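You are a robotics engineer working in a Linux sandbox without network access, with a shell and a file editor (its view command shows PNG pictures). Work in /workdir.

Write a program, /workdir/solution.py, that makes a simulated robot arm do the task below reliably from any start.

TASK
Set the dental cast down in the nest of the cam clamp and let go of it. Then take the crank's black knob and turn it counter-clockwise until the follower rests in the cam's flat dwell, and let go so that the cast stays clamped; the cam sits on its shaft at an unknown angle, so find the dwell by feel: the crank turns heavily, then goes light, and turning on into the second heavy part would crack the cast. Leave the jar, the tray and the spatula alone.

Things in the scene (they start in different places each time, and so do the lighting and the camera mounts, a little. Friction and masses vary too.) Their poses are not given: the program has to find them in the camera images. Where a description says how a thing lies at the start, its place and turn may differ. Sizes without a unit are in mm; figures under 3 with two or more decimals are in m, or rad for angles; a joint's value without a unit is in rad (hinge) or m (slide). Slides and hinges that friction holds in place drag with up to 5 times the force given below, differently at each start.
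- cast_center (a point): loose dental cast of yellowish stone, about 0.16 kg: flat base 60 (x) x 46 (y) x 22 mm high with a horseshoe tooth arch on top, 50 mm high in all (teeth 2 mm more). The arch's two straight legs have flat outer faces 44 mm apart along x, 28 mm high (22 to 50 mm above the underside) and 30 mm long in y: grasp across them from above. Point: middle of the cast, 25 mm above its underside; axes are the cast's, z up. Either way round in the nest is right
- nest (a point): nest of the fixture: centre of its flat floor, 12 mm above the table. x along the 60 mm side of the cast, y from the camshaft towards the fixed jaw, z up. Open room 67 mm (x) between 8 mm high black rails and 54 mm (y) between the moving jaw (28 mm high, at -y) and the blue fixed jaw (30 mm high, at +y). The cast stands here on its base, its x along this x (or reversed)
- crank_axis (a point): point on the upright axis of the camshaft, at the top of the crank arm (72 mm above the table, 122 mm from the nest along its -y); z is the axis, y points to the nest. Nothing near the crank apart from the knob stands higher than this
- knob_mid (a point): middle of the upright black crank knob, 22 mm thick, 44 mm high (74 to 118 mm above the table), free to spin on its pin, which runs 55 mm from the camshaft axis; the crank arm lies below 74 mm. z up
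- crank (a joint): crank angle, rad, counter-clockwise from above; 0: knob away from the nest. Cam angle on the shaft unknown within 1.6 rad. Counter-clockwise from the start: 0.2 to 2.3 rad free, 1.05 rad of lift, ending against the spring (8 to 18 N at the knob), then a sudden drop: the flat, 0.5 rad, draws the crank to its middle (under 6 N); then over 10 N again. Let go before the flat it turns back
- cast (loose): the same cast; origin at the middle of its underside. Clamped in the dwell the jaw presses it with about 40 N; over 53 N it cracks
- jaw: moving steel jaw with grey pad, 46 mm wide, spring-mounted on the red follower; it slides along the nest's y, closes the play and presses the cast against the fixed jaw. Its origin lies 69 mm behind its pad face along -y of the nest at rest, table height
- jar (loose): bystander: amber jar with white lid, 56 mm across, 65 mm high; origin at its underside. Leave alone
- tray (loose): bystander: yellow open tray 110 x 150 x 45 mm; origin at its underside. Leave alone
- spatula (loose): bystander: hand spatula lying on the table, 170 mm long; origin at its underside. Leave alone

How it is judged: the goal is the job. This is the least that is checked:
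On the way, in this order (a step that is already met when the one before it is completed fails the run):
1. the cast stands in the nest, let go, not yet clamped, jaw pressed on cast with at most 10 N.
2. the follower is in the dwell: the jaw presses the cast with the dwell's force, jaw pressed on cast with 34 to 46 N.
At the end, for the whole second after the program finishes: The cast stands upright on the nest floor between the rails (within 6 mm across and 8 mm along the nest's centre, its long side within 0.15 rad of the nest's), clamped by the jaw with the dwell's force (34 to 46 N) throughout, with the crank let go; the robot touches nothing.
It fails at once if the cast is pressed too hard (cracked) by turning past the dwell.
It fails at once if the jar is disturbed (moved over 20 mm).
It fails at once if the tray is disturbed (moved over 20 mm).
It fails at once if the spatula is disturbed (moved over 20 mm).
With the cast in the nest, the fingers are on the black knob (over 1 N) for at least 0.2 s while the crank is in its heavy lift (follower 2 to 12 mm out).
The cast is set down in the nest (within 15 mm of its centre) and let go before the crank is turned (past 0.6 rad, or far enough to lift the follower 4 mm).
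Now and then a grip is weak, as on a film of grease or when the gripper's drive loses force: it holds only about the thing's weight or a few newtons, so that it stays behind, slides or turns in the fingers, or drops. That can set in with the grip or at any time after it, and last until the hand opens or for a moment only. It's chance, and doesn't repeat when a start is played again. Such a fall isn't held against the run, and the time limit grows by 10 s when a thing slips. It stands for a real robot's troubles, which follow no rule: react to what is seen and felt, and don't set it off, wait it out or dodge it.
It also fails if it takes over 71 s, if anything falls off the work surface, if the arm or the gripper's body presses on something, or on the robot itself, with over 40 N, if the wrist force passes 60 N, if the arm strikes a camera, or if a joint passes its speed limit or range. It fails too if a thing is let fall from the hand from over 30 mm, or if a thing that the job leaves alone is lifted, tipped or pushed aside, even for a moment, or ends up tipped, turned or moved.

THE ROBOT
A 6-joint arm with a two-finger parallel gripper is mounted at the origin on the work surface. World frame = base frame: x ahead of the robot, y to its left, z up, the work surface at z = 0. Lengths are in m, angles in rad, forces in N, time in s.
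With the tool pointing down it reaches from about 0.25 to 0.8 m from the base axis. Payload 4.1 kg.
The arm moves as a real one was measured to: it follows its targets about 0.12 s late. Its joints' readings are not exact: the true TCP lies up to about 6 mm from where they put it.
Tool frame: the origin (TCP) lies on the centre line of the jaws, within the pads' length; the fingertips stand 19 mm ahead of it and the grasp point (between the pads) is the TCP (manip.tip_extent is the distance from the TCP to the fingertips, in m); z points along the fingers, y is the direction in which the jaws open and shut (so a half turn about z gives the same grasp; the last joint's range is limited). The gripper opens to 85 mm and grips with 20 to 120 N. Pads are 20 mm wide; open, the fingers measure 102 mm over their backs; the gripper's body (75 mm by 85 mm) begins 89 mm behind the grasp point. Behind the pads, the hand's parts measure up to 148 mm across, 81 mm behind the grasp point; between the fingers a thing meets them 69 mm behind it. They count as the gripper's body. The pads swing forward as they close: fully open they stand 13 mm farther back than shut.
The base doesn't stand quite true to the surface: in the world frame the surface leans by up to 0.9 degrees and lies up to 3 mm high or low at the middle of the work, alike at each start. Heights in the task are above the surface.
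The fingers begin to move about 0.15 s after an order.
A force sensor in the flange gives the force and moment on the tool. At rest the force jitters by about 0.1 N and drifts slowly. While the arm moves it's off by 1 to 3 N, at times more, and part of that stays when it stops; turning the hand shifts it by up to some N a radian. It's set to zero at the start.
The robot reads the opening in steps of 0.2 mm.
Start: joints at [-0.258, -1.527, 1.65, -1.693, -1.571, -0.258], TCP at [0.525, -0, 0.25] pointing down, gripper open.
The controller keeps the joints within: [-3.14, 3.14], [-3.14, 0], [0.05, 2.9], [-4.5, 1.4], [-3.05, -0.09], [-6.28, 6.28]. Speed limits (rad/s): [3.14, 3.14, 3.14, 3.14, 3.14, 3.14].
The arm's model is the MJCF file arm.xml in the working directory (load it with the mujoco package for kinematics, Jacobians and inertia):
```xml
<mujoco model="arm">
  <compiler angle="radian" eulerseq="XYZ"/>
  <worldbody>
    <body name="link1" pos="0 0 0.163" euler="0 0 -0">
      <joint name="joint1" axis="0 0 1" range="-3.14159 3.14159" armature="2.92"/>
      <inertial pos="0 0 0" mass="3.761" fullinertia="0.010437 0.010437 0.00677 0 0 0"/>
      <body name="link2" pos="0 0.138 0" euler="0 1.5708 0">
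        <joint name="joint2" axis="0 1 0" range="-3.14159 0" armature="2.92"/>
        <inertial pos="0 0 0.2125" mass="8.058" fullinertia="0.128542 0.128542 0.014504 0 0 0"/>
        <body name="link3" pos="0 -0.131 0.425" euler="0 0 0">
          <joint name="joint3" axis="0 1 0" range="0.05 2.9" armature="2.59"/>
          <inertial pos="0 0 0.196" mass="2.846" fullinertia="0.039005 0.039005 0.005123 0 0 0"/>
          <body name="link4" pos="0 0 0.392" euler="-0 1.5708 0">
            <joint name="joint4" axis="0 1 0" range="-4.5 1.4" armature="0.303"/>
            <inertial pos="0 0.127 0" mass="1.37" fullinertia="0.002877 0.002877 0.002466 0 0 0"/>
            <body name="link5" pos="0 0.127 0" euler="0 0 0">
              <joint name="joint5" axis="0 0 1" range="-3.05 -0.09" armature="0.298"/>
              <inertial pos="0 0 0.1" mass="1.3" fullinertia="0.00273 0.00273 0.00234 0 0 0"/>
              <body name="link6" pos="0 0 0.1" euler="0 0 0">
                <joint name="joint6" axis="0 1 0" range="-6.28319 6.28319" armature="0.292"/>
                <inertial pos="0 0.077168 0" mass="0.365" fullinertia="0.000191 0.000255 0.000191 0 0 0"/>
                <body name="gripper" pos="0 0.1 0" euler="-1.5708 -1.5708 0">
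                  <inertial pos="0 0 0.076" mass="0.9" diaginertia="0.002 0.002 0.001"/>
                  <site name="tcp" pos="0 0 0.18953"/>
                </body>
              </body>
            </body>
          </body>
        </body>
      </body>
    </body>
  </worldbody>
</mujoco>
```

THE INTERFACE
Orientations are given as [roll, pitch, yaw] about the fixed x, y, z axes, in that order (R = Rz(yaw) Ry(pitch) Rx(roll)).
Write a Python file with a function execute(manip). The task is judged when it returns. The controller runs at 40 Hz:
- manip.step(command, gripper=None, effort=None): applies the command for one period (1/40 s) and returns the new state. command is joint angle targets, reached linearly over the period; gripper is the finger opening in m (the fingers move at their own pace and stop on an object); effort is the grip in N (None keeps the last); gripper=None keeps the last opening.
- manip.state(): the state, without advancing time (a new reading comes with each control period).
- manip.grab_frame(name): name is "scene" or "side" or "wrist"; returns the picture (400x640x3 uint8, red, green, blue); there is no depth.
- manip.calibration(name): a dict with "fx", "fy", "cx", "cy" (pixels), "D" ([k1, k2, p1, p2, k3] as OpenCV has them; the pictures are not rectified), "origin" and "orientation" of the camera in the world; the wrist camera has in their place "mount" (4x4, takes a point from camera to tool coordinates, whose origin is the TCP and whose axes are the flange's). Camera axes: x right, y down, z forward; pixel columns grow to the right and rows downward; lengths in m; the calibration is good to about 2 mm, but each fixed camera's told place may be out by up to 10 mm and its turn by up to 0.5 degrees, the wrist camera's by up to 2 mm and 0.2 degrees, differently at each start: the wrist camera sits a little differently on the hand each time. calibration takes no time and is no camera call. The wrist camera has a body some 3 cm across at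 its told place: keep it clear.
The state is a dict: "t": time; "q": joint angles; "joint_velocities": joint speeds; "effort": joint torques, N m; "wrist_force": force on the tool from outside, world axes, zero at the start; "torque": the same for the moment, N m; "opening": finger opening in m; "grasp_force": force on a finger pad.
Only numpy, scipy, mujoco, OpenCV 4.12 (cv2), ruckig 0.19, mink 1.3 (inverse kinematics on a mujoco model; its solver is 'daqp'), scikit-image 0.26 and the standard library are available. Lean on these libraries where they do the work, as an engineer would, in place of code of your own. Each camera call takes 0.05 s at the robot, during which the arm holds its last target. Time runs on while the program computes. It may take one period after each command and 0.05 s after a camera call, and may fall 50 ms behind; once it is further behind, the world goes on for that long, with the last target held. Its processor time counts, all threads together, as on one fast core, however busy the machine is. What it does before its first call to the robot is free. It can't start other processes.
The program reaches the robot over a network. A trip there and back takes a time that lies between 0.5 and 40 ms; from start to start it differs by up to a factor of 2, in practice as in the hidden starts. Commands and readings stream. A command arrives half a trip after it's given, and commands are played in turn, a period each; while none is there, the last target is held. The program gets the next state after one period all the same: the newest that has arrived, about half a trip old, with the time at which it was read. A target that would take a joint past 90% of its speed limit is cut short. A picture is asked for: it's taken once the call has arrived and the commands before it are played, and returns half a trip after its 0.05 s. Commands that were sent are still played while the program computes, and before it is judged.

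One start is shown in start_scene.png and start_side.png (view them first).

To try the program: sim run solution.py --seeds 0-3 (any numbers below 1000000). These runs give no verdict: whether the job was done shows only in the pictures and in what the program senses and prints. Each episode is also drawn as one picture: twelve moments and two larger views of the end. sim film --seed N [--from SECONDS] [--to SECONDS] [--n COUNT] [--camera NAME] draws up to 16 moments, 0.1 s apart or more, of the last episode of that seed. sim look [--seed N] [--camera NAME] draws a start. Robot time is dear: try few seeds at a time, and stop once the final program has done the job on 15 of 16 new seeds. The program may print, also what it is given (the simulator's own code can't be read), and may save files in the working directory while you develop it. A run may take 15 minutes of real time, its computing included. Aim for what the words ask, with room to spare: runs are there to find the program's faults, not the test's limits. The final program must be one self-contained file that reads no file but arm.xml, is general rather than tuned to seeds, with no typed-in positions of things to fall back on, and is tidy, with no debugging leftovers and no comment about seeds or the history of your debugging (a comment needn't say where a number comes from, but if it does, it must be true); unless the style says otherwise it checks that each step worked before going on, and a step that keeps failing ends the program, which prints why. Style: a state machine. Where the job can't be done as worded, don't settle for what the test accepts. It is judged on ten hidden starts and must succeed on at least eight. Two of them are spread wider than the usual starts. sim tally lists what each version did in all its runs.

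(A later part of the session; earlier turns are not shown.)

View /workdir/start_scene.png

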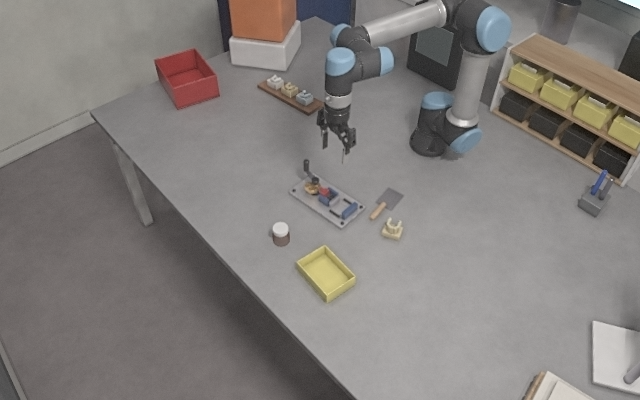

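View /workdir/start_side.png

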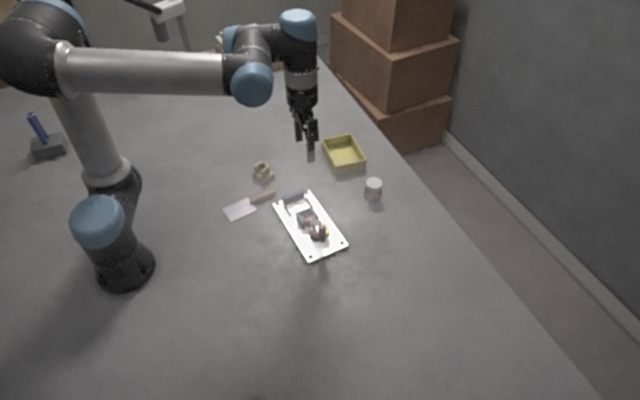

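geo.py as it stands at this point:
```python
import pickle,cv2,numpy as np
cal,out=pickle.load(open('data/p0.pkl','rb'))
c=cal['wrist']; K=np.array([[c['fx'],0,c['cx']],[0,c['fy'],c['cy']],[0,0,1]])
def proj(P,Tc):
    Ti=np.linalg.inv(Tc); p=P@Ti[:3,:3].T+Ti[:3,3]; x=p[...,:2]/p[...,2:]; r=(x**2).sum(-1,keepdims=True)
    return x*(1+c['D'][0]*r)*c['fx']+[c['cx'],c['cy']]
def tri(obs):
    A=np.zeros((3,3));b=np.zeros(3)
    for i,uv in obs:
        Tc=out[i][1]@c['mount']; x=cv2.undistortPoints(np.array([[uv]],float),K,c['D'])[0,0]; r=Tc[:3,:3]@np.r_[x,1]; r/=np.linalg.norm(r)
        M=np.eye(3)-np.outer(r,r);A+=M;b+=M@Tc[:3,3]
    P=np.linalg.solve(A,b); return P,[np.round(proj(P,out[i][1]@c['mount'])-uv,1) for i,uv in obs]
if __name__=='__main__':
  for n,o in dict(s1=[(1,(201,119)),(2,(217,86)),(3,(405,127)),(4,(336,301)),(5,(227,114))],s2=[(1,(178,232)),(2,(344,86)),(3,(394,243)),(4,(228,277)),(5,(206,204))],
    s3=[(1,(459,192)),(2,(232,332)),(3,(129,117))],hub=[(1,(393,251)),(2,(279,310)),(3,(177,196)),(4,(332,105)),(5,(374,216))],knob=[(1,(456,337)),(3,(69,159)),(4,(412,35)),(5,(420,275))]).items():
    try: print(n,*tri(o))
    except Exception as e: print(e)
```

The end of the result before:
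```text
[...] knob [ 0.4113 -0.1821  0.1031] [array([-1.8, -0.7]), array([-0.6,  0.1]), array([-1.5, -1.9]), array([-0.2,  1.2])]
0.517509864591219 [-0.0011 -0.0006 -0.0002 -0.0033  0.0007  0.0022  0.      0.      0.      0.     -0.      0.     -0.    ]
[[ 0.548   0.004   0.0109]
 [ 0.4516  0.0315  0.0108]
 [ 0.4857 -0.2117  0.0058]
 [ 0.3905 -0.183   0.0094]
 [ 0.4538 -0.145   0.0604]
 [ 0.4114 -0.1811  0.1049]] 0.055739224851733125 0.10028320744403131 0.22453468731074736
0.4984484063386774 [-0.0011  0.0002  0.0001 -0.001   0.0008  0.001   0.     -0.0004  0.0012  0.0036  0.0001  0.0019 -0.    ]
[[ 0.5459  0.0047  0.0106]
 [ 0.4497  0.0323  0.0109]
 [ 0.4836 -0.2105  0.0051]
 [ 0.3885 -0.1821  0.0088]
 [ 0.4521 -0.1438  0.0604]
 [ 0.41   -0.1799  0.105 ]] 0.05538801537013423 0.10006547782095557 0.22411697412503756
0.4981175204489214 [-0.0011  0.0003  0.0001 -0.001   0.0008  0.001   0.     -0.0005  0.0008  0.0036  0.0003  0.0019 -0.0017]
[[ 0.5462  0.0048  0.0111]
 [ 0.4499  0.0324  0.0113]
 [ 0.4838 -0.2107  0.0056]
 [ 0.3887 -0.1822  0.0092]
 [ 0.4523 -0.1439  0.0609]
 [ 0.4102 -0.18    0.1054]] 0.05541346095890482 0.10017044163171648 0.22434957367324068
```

```bash
cd /workdir; cat >> ba.py <<'E'
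x=s.x; M=np.eye(4); M[:3,:3]=Rot.from_rotvec(x[21:24]).as_matrix(); M[:3,3]=x[18:21]
Tcs=[fk(o[2]+x[24:30])@c['mount']@M for o in out]
ex=(P[0]-P[1]+P[2]-P[3]); ey=(P[0]-P[2]+P[1]-P[3]); ex/=np.linalg.norm(ex); ey-=ex*(ey@ex); ey/=np.linalg.norm(ey); ez=np.cross(ex,ey)
R=np.c_[ex,ey,ez]; o=P[:4].mean(0); print((P-o)@R)
hub=(P[4]-o)@R; org=o+R@np.array([0,hub[1]+.122,-.004])
F=np.eye(4);F[:3,:3]=R;F[:3,3]=org
pickle.dump((Tcs,F),open('data/ba.pkl','wb'))
def ortho(i,z):
    X,Y=np.meshgrid(np.arange(-70,70,.2),np.arange(65,-195,-.2)); Q=np.dstack([X,Y,X*0+z])/1000@R.T+org
    uv=proj(Q,Tcs[i]).astype('f4'); im=cv2.remap(out[i][0][...,::-1].copy(),uv[...,0],uv[...,1],cv2.INTER_CUBIC)
    for a in range(-60,70,10):
        for b in range(-190,70,10): cv2.circle(im,(int((a+70)*5),int((65-b)*5)),3 if a==0 or b%50==0 else 1,(0,255,0),-1)
    return im
cv2.imwrite('m.png',np.hstack([ortho(3,0),ortho(2,0),ortho(4,0)]))
cv2.imwrite('m2.png',np.hstack([ortho(3,30),ortho(2,30),ortho(4,30)]))
E
python ba.py | tail -6
```

View /workdir/m.png

View /workdir/m2.png

```text
[[ 0.0495  0.1122  0.0009]
 [-0.0507  0.1116 -0.0009]
 [ 0.0503 -0.1122 -0.0009]
 [-0.0491 -0.1116  0.0009]
 [ 0.0002 -0.0561  0.0525]
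 [-0.0309 -0.1018  0.0973]]
```

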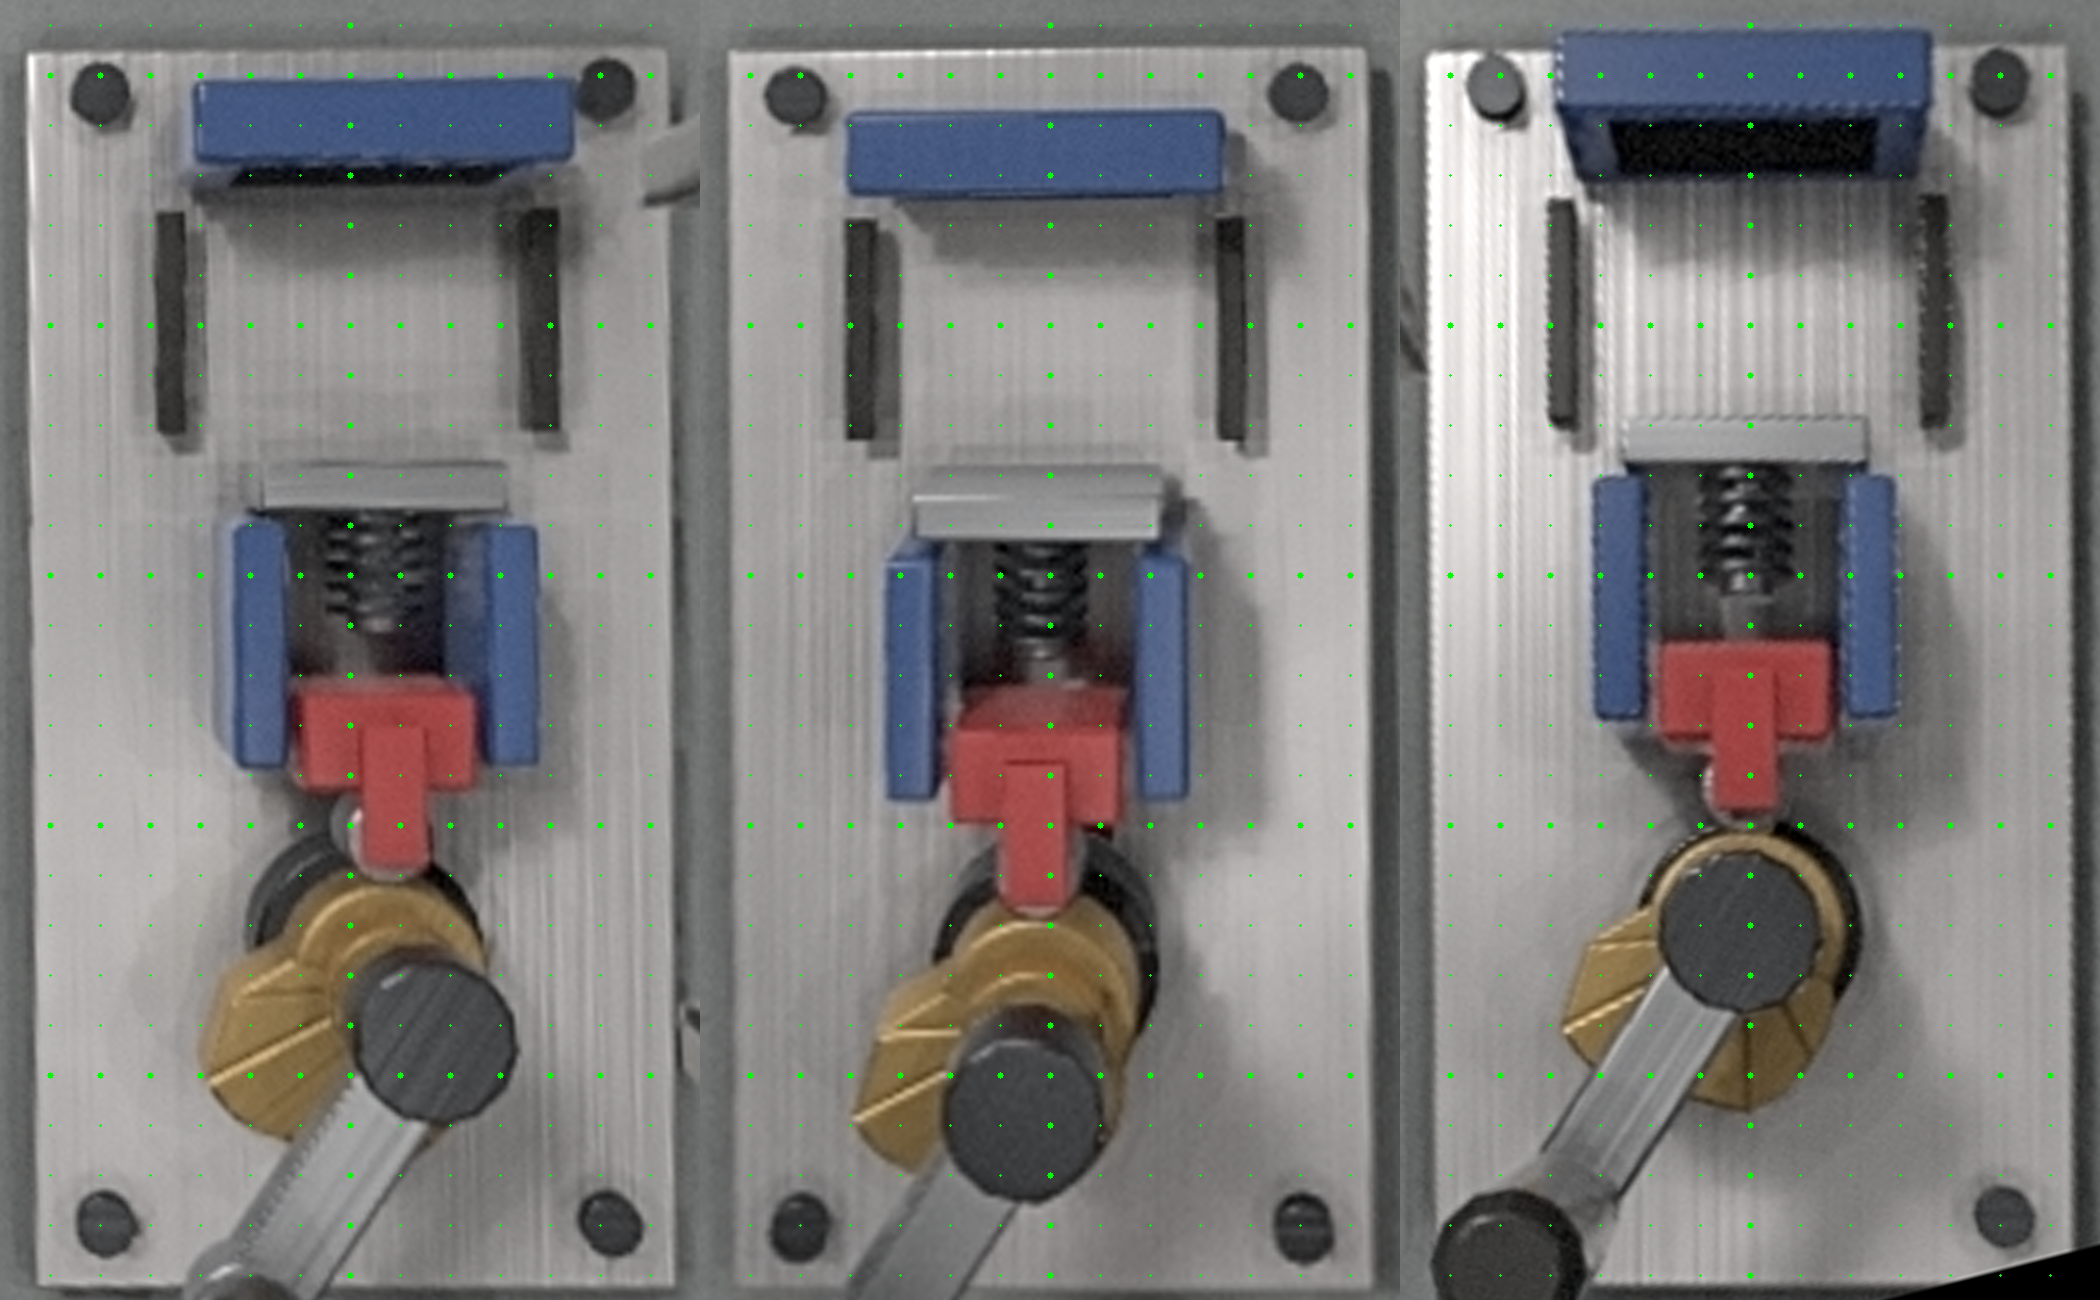

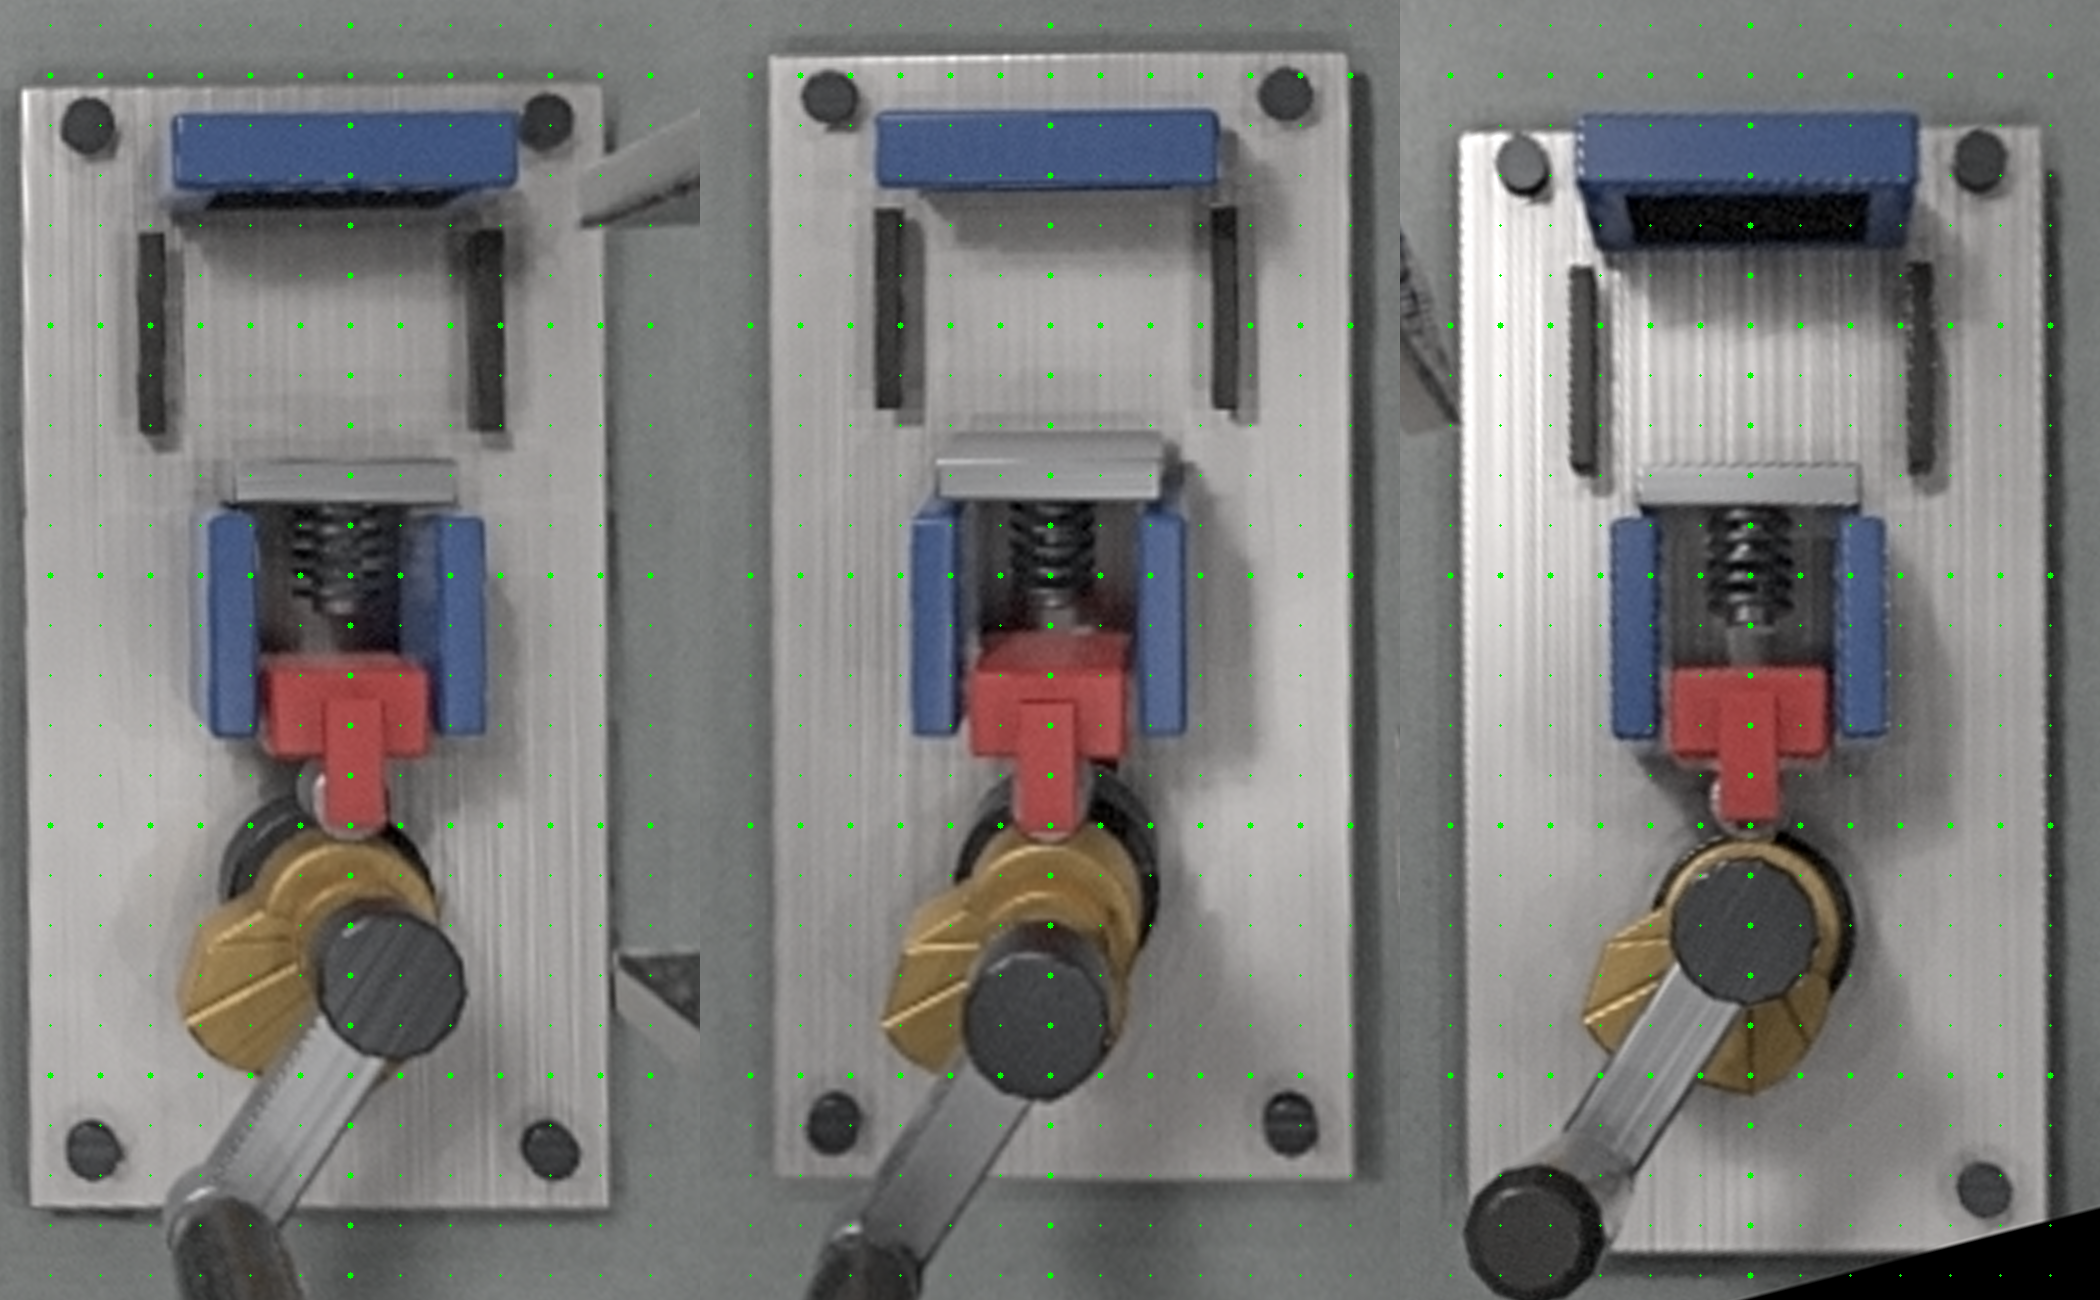

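```bash
cd /workdir; cat > oc.py <<'E'
from geo import *
Tcs,F=pickle.load(open('data/ba.pkl','rb'))
for i in (6,7,8): pass
import geo
def z2(i,u,v): return (i,((680+(u-608*(i-6))/1.6+.5)/3-.5,(420+v/1.6+.5)/3-.5))
def tri2(obs):
    A=np.zeros((3,3));b=np.zeros(3)
    for i,uv in obs:
        Tc=Tcs[i]; x=cv2.undistortPoints(np.array([[uv]],float),K,c['D'])[0,0]; r=Tc[:3,:3]@np.r_[x,1]; r/=np.linalg.norm(r)
        M=np.eye(3)-np.outer(r,r);A+=M;b+=M@Tc[:3,3]
    P=np.linalg.solve(A,b); return P
a=tri2([z2(6,392,293),z2(7,1012,490),z2(8,1435,520)]); b=tri2([z2(6,310,520),z2(7,777,417),z2(8,1475,288)])
a2=tri2([z2(6,230,240),z2(7,1068,345),z2(8,1597,548)]); b2=tri2([z2(6,157,470),z2(7,828,268),z2(8,1641,318)])
c1=tri2([z2(6,62,442),z2(7,803,92),z2(8,1765,208)]);c2=tri2([z2(6,166,92),z2(7,1180,215),z2(8,1692,562)])
print(a,b,a2,b2,c1,c2,np.linalg.norm(c1-c2))
ex=c2-c1; ex[2]=0; ex/=np.linalg.norm(ex); ez=np.array([0,0,1.]); ey=np.cross(ez,ex); R=np.c_[ex,ey,ez]
o=(c1+c2)/2-ey*.023-ez*.022
print(o); print((np.array([a,b,a2,b2])-o)@R)
def ortho(i,z):
    X,Y=np.meshgrid(np.arange(-40,40,.125),np.arange(40,-40,-.125)); Q=np.dstack([X,Y,X*0+z])/1000@R.T+o
    uv=proj(Q,Tcs[i]).astype('f4'); im=cv2.remap(out[i][0][...,::-1].copy(),uv[...,0],uv[...,1],cv2.INTER_CUBIC)
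    for a in range(-40,40,10):
        for b in range(-40,40,10): cv2.circle(im,(int((a+40)*8),int((40-b)*8)),2,(0,0,255),-1)
    return im
cv2.imwrite('m.png',np.vstack([np.hstack([ortho(i,z) for i in (6,7,8)]) for z in (22,49)]))
for i,p in [(0,(133,140)),(0,(200,50)),(0,(268,255)),(0,(400,100)),(7,(283,168)),(7,(300,205)),(7,(268,212)),(7,(460,300)),(7,(460,235)),(3,(505,50)),(3,(390,180)),(3,(250,180)),(3,(170,160)),(3,(300,50)),(3,(300,130)),(3,(345,142)),(3,(70,160)),(3,(177,196))]:
    print(i,p,out[i][0][p[1]-1:p[1]+2,p[0]-1:p[0]+2].mean((0,1)).round())
E
python oc.py
```

View /workdir/m.png

```text
[0.60166853 0.28647458 0.04681798] [0.56943283 0.29779693 0.04809191] [0.60913939 0.30794218 0.0471659 ] [0.57686813 0.31888042 0.0478548 ] [0.5706061  0.33798939 0.01915897] [0.62514586 0.31971125 0.01977287] 0.05752435987606338
[ 0.5905674   0.30704241 -0.00253408]
[[ 0.01706148 -0.01597426  0.04935206]
 [-0.01710127 -0.0154821   0.05062599]
 [ 0.01732349  0.00675465  0.04969998]
 [-0.01675093  0.0068713   0.05038888]]
0 (133, 140) [184. 178. 153.]
0 (200, 50) [178. 166.  97.]
0 (268, 255) [158. 133. 110.]
0 (400, 100) [120. 123. 122.]
7 (283, 168) [165. 152. 120.]
7 (300, 205) [76. 68. 48.]
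7 (268, 212) [135. 133. 110.]
7 (460, 300) [156. 144.  82.]
7 (460, 235) [146. 137.  83.]
3 (505, 50) [115.  94.  76.]
3 (390, 180) [ 67.  87. 127.]
3 (250, 180) [157.  71.  69.]
3 (170, 160) [125. 102.  63.]
3 (300, 50) [127. 129. 128.]
3 (300, 130) [168. 166. 165.]
3 (345, 142) [55. 54. 53.]
3 (70, 160) [60. 59. 58.]
3 (177, 196) [75. 76. 78.]
```

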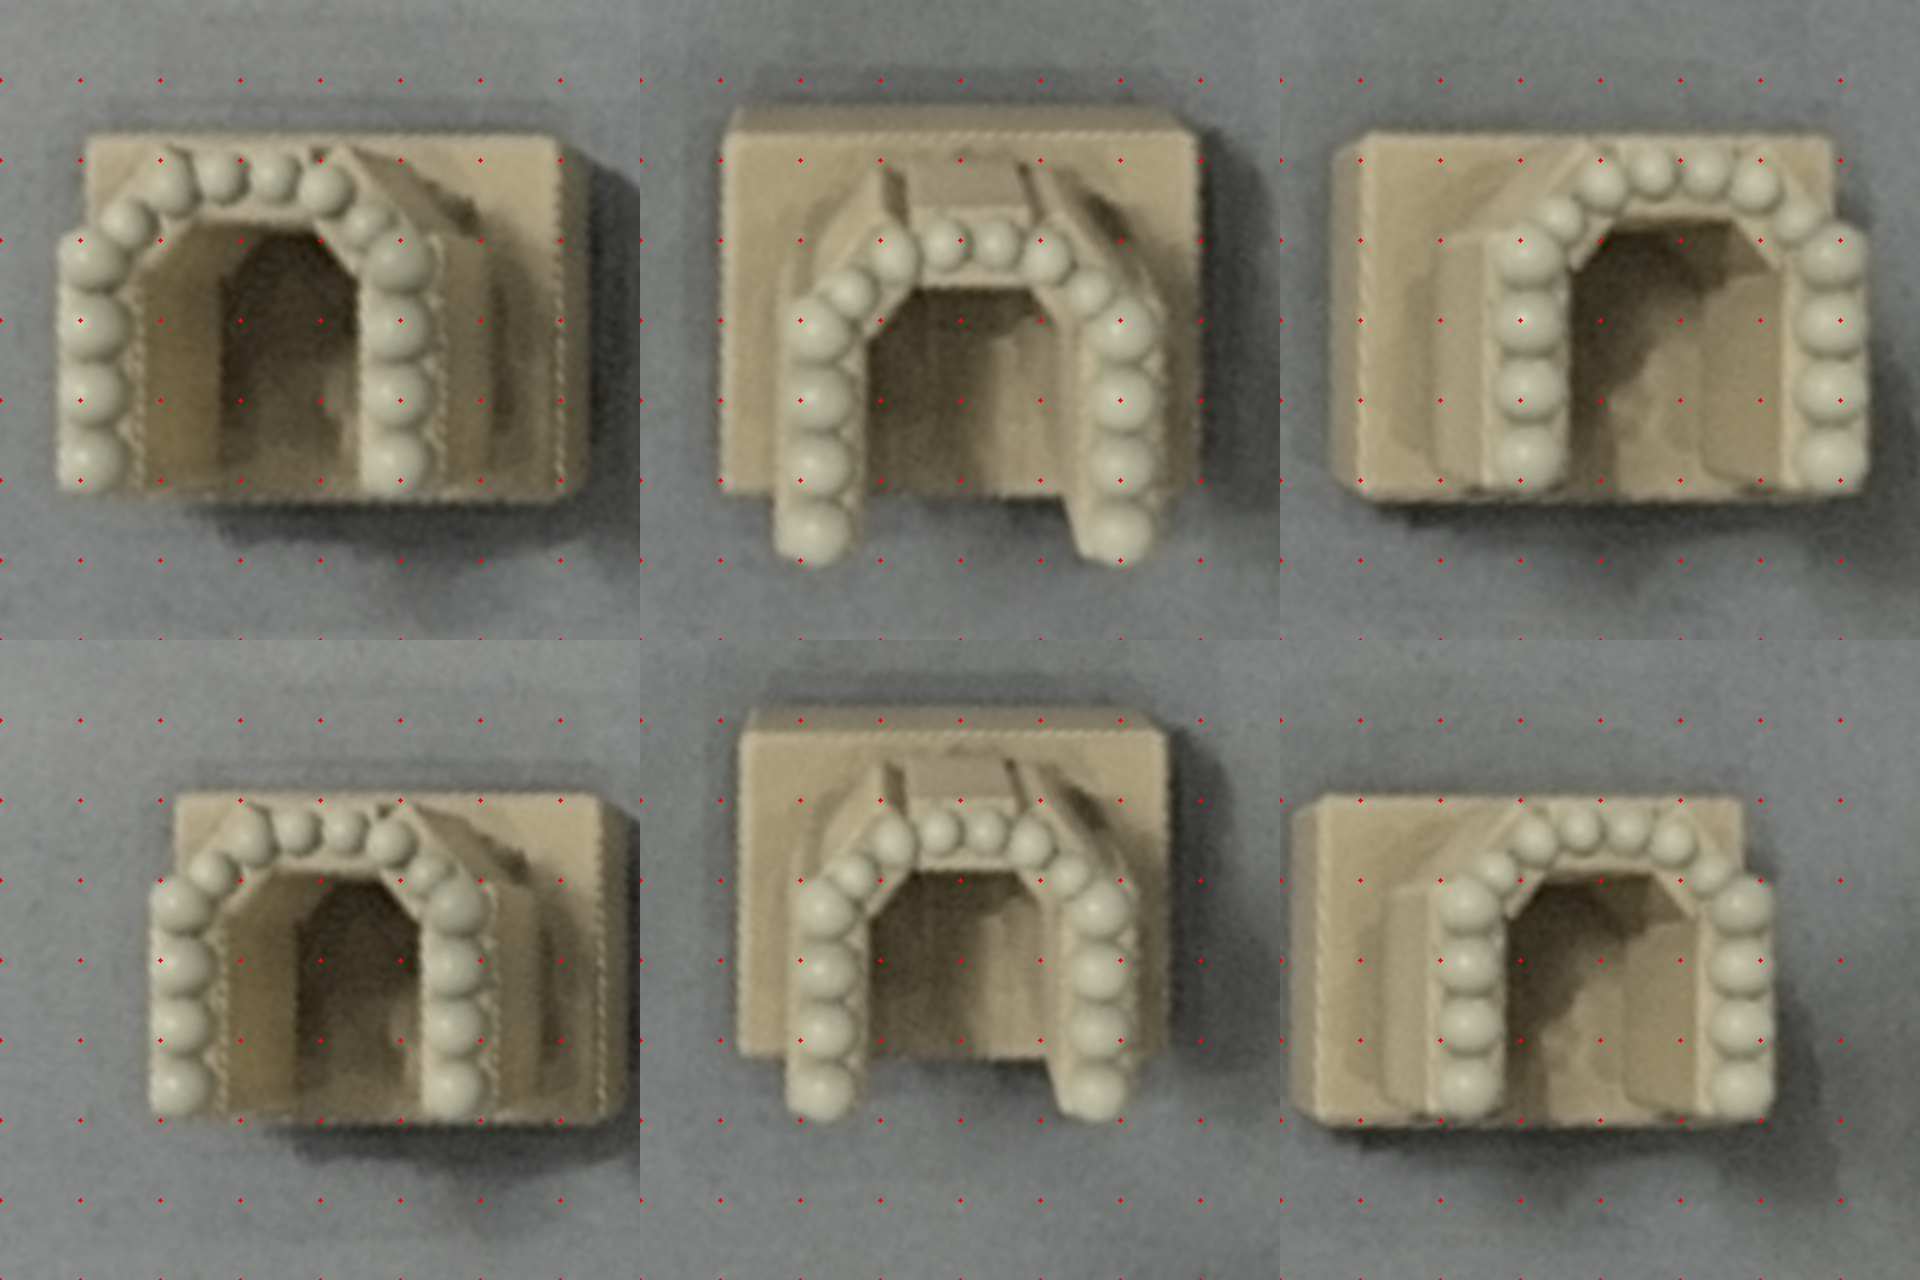

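```bash
cd /workdir; cat > vision.py <<'E'
"""Sets a dental cast down in the cam clamp and cranks the clamp into its dwell.

Things are found by fitting the outlines of simple solid models to wrist camera
pictures; the dwell is found with the force sensor. The job is a state machine
(class Job): each state checks its own result and names the next state.
"""
from collections import Counter, namedtuple

import cv2
import mink
import mujoco
import numpy as np
import ruckig
from scipy.optimize import least_squares
from scipy.spatial.transform import Rotation

cv2.setNumThreads(1)

MM = 1e-3
DT = 1 / 40


# ---------------------------------------------------------------- geometry

def pose(position, yaw=0.0):
    """4x4 pose of an upright frame."""
    T = np.eye(4)
    T[:3, :3] = Rotation.from_euler("z", yaw).as_matrix()
    T[:3, 3] = position
    return T


def tool_pose(position, yaw):
    """4x4 pose of the tool pointing down, its x axis at the given yaw."""
    return pose(position, yaw) @ np.diag([1.0, -1.0, -1.0, 1.0])


def displaced(T, delta):
    """T moved by delta (shift, rotation vector) in its own frame."""
    D = np.eye(4)
    D[:3, :3] = cv2.Rodrigues(np.array(delta[3:], float))[0]
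    D[:3, 3] = delta[:3]
    return T @ D


def apply(T, points):
    return np.asarray(points) @ T[:3, :3].T + T[:3, 3]


def yaw_of(T):
    return np.arctan2(T[1, 0], T[0, 0])


def tilt_of(T):
    return np.arccos(np.clip(T[2, 2], -1, 1))


def nearest(angle, reference, period=2 * np.pi):
    """The equivalent of angle (modulo period) that is nearest to reference."""
    return angle + period * np.round((reference - angle) / period)


def heading(angle):
    return np.array([np.cos(angle), np.sin(angle), 0.0])


# ------------------------------------------------------------------ models

# A convex solid. shade names the picture channel in which it stands out (None: it
# only hides things); with top_only, just the outline of its top face is fitted.
Part = namedtuple("Part", "vertices shade top_only")


def prism(corners, z0, z1, shade, top_only=False):
    """Upright prism; sizes in mm."""
    return Part(np.array([(x, y, z) for z in (z0, z1) for x, y in corners]) * MM, shade, top_only)


def box(x0, x1, y0, y1, z0, z1, shade, top_only=False):
    return prism([(x0, y0), (x1, y0), (x1, y1), (x0, y1)], z0, z1, shade, top_only)


def cylinder(x, y, radius, z0, z1, shade, top_only=False):
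    turn = np.linspace(0, 2 * np.pi, 14, endpoint=False)
    return prism(np.c_[x + radius * np.cos(turn), y + radius * np.sin(turn)], z0, z1, shade, top_only)


#MODELS


# ------------------------------------------------------------------ vision

Fit = namedtuple("Fit", "pose support")  # support: share of the outline that lies on an edge


class View:
    """A wrist camera picture and the place it was taken from."""

    def __init__(self, image, calibration, tool, opening):
        c = calibration
        self.K = np.array([[c["fx"], 0, c["cx"]], [0, c["fy"], c["cy"]], [0, 0, 1]])
        self.D = np.asarray(c["D"], float)
        self.tool = tool
        self.camera = tool @ c["mount"]
        self.from_world = np.linalg.inv(self.camera)
        self.size = np.array(image.shape[1::-1])

        rgb = cv2.GaussianBlur(image.astype(np.float32), (0, 0), 0.7)
        rgb *= 125 / np.median(rgb[:240:4, ::4].reshape(-1, 3), axis=0)  # the table is grey
        red, green, blue = cv2.split(rgb)
        warm = (red + green) / 2 - blue
        self.shades = {"warm": warm, "blue": -warm, "red": red - green,
                       "dark": -20 * np.log(red + green + blue + 60)}
        self.hue, self.saturation, self.value = cv2.split(cv2.cvtColor(rgb, cv2.COLOR_RGB2HSV))

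        self.hand = self.silhouette(hand_model(opening), tool)

    def project(self, points):
        p = apply(self.from_world, points)
        xy = p[..., :2] / p[..., 2:]
        r2 = np.minimum((xy ** 2).sum(-1, keepdims=True), 2.0)
        xy = xy * (1 + r2 * (self.D[0] + r2 * (self.D[1] + r2 * self.D[4])))
        return xy * self.K.diagonal()[:2] + self.K[:2, 2]

    def unproject(self, pixel, height):
        """The world point at the given height that is seen at pixel."""
        xy = cv2.undistortPoints(np.array([[pixel]], float), self.K, self.D)[0, 0]
        ray = self.camera[:3, :3] @ np.append(xy, 1)
        return self.camera[:3, 3] + ray * (height - self.camera[2, 3]) / ray[2]

    def silhouette(self, parts, T):
        mask = np.zeros(self.size[::-1], np.uint8)
        for part in parts:
            pixels = np.round(self.project(apply(T, part.vertices)) * 8).astype(np.int32)
            cv2.fillConvexPoly(mask, cv2.convexHull(pixels), 1, shift=3)
        return mask > 0

    def coloured(self, hue_from, hue_to, saturation):
        in_hue = (self.hue - hue_from) % 360 <= (hue_to - hue_from) % 360
        return in_hue & (self.saturation > saturation) & (self.value > 35)

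    def blobs(self, mask, height):
        """Each patch of mask as (world point, area in m^2, own mask), if it lay at height."""
        mask = cv2.morphologyEx(mask.astype(np.uint8), cv2.MORPH_OPEN, np.ones((2, 2), np.uint8))
        count, labels, stats, centres = cv2.connectedComponentsWithStats(mask)
        for i in range(1, count):
            if stats[i, cv2.CC_STAT_AREA] < 25:
                continue
            point, right, down = (self.unproject(centres[i] + d, height) for d in ((0, 0), (1, 0), (0, 1)))
            pixel_area = np.linalg.norm(np.cross(right - point, down - point))
            yield point, stats[i, cv2.CC_STAT_AREA] * pixel_area, labels == i

    def outline(self, parts, T):
        """Visible points of the parts' outline: model points, outward normals, shades."""
        hulls = []
        for part in parts:
            pixels = self.project(apply(T, part.vertices))
            order = cv2.convexHull(pixels.astype(np.float32), returnPoints=False)[:, 0]
            corners = pixels[order]
            sides = np.roll(corners, -1, 0) - corners
            lengths = np.linalg.norm(sides, axis=1)
            hulls.append((part.vertices[order], corners, lengths, sides[:, ::-1] * [1, -1] / lengths[:, None]))
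        points, normals, shades = [], [], []
        for part, (vertices, _, lengths, outward) in zip(parts, hulls):
            top = part.vertices[:, 2].max()
            for a, b, length, normal in zip(vertices, np.roll(vertices, -1, 0), lengths, outward):
                if part.shade is None or (part.top_only and min(a[2], b[2]) < top):
                    continue
                count = max(1, int(length / 4))
                points += [a + (b - a) * (i + 1) / (count + 1) for i in range(count)]
                normals += [normal] * count
                shades += [part.shade] * count
        points, normals, shades = np.array(points), np.array(normals), np.array(shades)
        beside = self.project(apply(T, points)) + 1.5 * normals
        visible = np.all((beside > 3) & (beside < self.size - 4), axis=1)
        for _, corners, _, outward in hulls:
            visible &= (beside @ outward.T - (corners * outward).sum(1)).max(1) > 0
        u, v = np.clip(beside, 0, self.size - 1).astype(int).T
        visible &= ~self.hand[v, u]
        return points[visible], normals[visible], shades[visible]

    def edges(self, pixels, normals, shades, reach):
        """Distance along each normal to where the shade falls off; nan without an edge."""
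        steps = np.arange(-reach - 1, reach + 1.25, 0.5)
        grid = (pixels[:, None] + normals[:, None] * steps[:, None]).astype(np.float32)
        profile = np.zeros(grid.shape[:2])
        for shade in set(shades):
            own = shades == shade
            profile[own] = cv2.remap(self.shades[shade], grid[own], None, cv2.INTER_LINEAR,
                                     borderMode=cv2.BORDER_REPLICATE)
        fall, steps = profile[:, :-2] - profile[:, 2:], steps[1:-1]
        best = 1 + np.argmax((fall * np.exp(-0.5 * (steps / reach) ** 2))[:, 1:-1], axis=1)
        before, peak, after = (fall[np.arange(len(best)), best + i] for i in (-1, 0, 1))
        shift = 0.25 * (after - before) / np.maximum(2 * peak - before - after, 1e-6)
        return np.where(peak > 1.5, steps[best] + np.clip(shift, -0.5, 0.5), np.nan)

    def fit(self, parts, guess, spread, reaches=(10, 6, 3, 2)):
        """Pose that puts the parts' outline on edges; spread is the guess's uncertainty."""
        delta, support = np.zeros(6), 0.0
        for reach in reaches:
            T = displaced(guess, delta * spread)
            points, normals, shades = self.outline(parts, T)
            if len(points) < 12:
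                return Fit(guess, 0.0)
            pixels = self.project(apply(T, points))
            offsets = self.edges(pixels, normals, shades, reach)
            found = np.isfinite(offsets)
            points, normals = points[found], normals[found]
            targets = (pixels[found] * normals).sum(1) + offsets[found]

            def misses(d):
                return (self.project(apply(displaced(guess, d * spread), points)) * normals).sum(1) - targets

            def residuals(d):
                scale, miss = reach / 3, misses(d)
                return np.r_[0.7 * np.sign(miss) * scale * np.sqrt(np.log1p((miss / scale) ** 2)), d]

            delta = least_squares(residuals, delta, method="lm", ftol=1e-3, x_scale=1.0).x
            support = np.sum(np.abs(misses(delta)) < 1.2) / len(found)
        return Fit(displaced(guess, delta * spread), support)
E
cat > cal_model.py <<'E'
import pickle
src=open('vision.py').read().replace('#MODELS','''
def hand_model(opening):
    h=opening/MM/2
    return [p for s in (-1,1) for p in (box(-12,12,s*(h-1),s*(h+9),-40,19,None),box(-20,20,s*(h-4),s*(h+25),-80,-35,None))]
''')
exec(src)
np.set_printoptions(suppress=True,precision=3,linewidth=150)
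cal,out=pickle.load(open('data/p0.pkl','rb')); Tcs,F=pickle.load(open('data/ba.pkl','rb'))
c=cal['wrist']
V=[View(o[0],c,T@np.linalg.inv(c['mount']),.085) for o,T in zip(out,Tcs)]
D0=dict(jx=34,jy0=27.5,jy1=42.5,gx0=18,gx1=27.5,gy0=-82,gy1=-38,gz=30,rx1=38.5,ry=21,sx=50,sy0=-178,sy1=46,sz=3,sr=5.8,hr=13,hz=58,ka=-.6,kr=11,kz=105,rx0=33.5,hy=-122,jz=30,R=55)
def model(d):
    g=type('o',(),d); 
    P=[box(-g.jx,g.jx,g.jy0,g.jy1,0,g.jz,'blue',True)]
    for s in (-1,1):
        P+=[box(s*g.gx0,s*g.gx1,g.gy0,g.gy1,0,g.gz,'blue',True),box(s*g.rx0,s*g.rx1,-g.ry,g.ry,0,8,'dark')]
        P+=[cylinder(s*g.sx,y,g.sr,0,g.sz,'dark') for y in (g.sy0,g.sy1)]
    P+=[cylinder(0,g.hy,g.hr,g.hz-8,g.hz,'dark',True),cylinder(g.R*np.sin(g.ka),g.hy-g.R*np.cos(g.ka),g.kr,62,g.kz,'dark')]
    return P
def draw(v,im,parts,T,z=3):
    im=cv2.resize(im[...,::-1],None,fx=z,fy=z,interpolation=cv2.INTER_CUBIC); p,n,s=v.outline(parts,T)
    for u in v.project(apply(T,p)): cv2.circle(im,tuple(np.round((u+.5)*z-.5).astype(int)),1,(0,255,0),-1)
    cs,_=cv2.findContours(v.hand.astype('u1'),0,1); cv2.drawContours(im,[k*z for k in cs],-1,(255,0,255))
    return im
if __name__=='__main__':
  keys=list(D0); x0=np.array([D0[k] for k in keys],float)
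  sig=np.array([dict(hy=.01,jz=.3,R=.3,rx0=.3,ka=.1).get(k,3) for k in keys]); n=len(keys)
  idx=[1,2,3,4,5]; x=np.zeros(n+6+6*len(idx))
  def poseof(x,j): return displaced(displaced(F,x[n:n+6]*.02),x[n+6+6*j:n+12+6*j]*[.001,.001,.001,.002,.002,.002])
  for reach in (6,4,3,2,2):
    parts=model(dict(zip(keys,x0+x[:n]*sig))); obs=[]
    allv=np.vstack([p.vertices for p in parts])
    Jv=np.stack([(np.vstack([p.vertices for p in model(dict(zip(keys,x0+(x[:n]+.01*np.eye(n)[k])*sig)))])-allv)/.01 for k in range(n)],-1)
    for j,i in enumerate(idx):
        v=V[i];T=poseof(x,j); p,nn,s=v.outline(parts,T); px=v.project(apply(T,p)); off=v.edges(px,nn,s,reach); ok=np.isfinite(off); p,nn,px,off=p[ok],nn[ok],px[ok],off[ok]
        pairs=[];o=0
        for q in parts:
            m=len(q.vertices); pairs+=[(o+a,o+b) for a in range(m) for b in range(a)]; o+=m
        A,B=np.array(pairs).T; e=allv[B]-allv[A]; t=np.clip(((p[:,None]-allv[A])*e).sum(-1)/(e*e).sum(-1),0,1)
        k=np.linalg.norm(allv[A]+t[...,None]*e-p[:,None],axis=-1).argmin(1); t=t[np.arange(len(k)),k][:,None,None]
        obs.append((v,p,Jv[A[k]]*(1-t)+Jv[B[k]]*t,nn,(px*nn).sum(1)+off))
    xl=x[:n].copy()
    def res(x):
        m=np.concatenate([(v.project(apply(poseof(x,j),p+J@(x[:n]-xl)))*nn).sum(1)-t for j,(v,p,J,nn,t) in enumerate(obs)])
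        res.m=m; sc=reach/3; return np.r_[np.sign(m)*sc*np.sqrt(np.log1p((m/sc)**2))*2,x]
    x=least_squares(res,x,method='lm').x; print(reach,np.median(abs(res.m)))
  d=dict(zip(keys,np.round(x0+x[:n]*sig,2).tolist())); print(d); print(x[n:].reshape(-1,6)); print(poseof(x,0))
  ims=[draw(V[i],out[i][0],model(d),poseof(x,j),2) for j,i in enumerate(idx)]
  cv2.imwrite('m.png',np.vstack([np.hstack([k[:,100:1100] for k in ims[a:a+2]]) for a in (0,2)]))
E
python cal_model.py
```

View /workdir/m.png

```text
6 0.20991958428078306
4 0.1878841751121243
3 0.17037290591326837
2 0.16595468537589397
2 0.1689226106347519
{'jx': 34.26, 'jy0': 27.3, 'jy1': 42.51, 'gx0': 17.98, 'gx1': 27.54, 'gy0': -82.76, 'gy1': -38.92, 'gz': 28.56, 'rx1': 38.9, 'ry': 21.32, 'sx': 50.01, 'sy0': -178.66, 'sy1': 45.98, 'sz': 3.94, 'sr': 5.77, 'hr': 13.64, 'hz': 58.83, 'ka': -0.58, 'kr': 10.06, 'kz': 102.24, 'rx0': 34.04, 'hy': -122.0, 'jz': 29.26, 'R': 55.22}
[[-0.025  0.021 -0.02  -0.293 -0.561  0.222]
 [-0.305 -0.153  0.088  0.738  0.305  0.46 ]
 [ 0.05  -0.198  0.275 -0.33   0.448  0.316]
 [ 0.527 -0.082 -0.239 -0.378 -0.535 -0.256]
 [ 0.182  0.265  0.238 -0.379 -0.365 -0.433]
 [-0.455  0.17  -0.363  0.319  0.089 -0.066]]
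[[ 0.961  0.276  0.005  0.485]
 [-0.276  0.961 -0.014 -0.025]
 [-0.009  0.012  1.     0.006]
 [ 0.     0.     0.     1.   ]]
```

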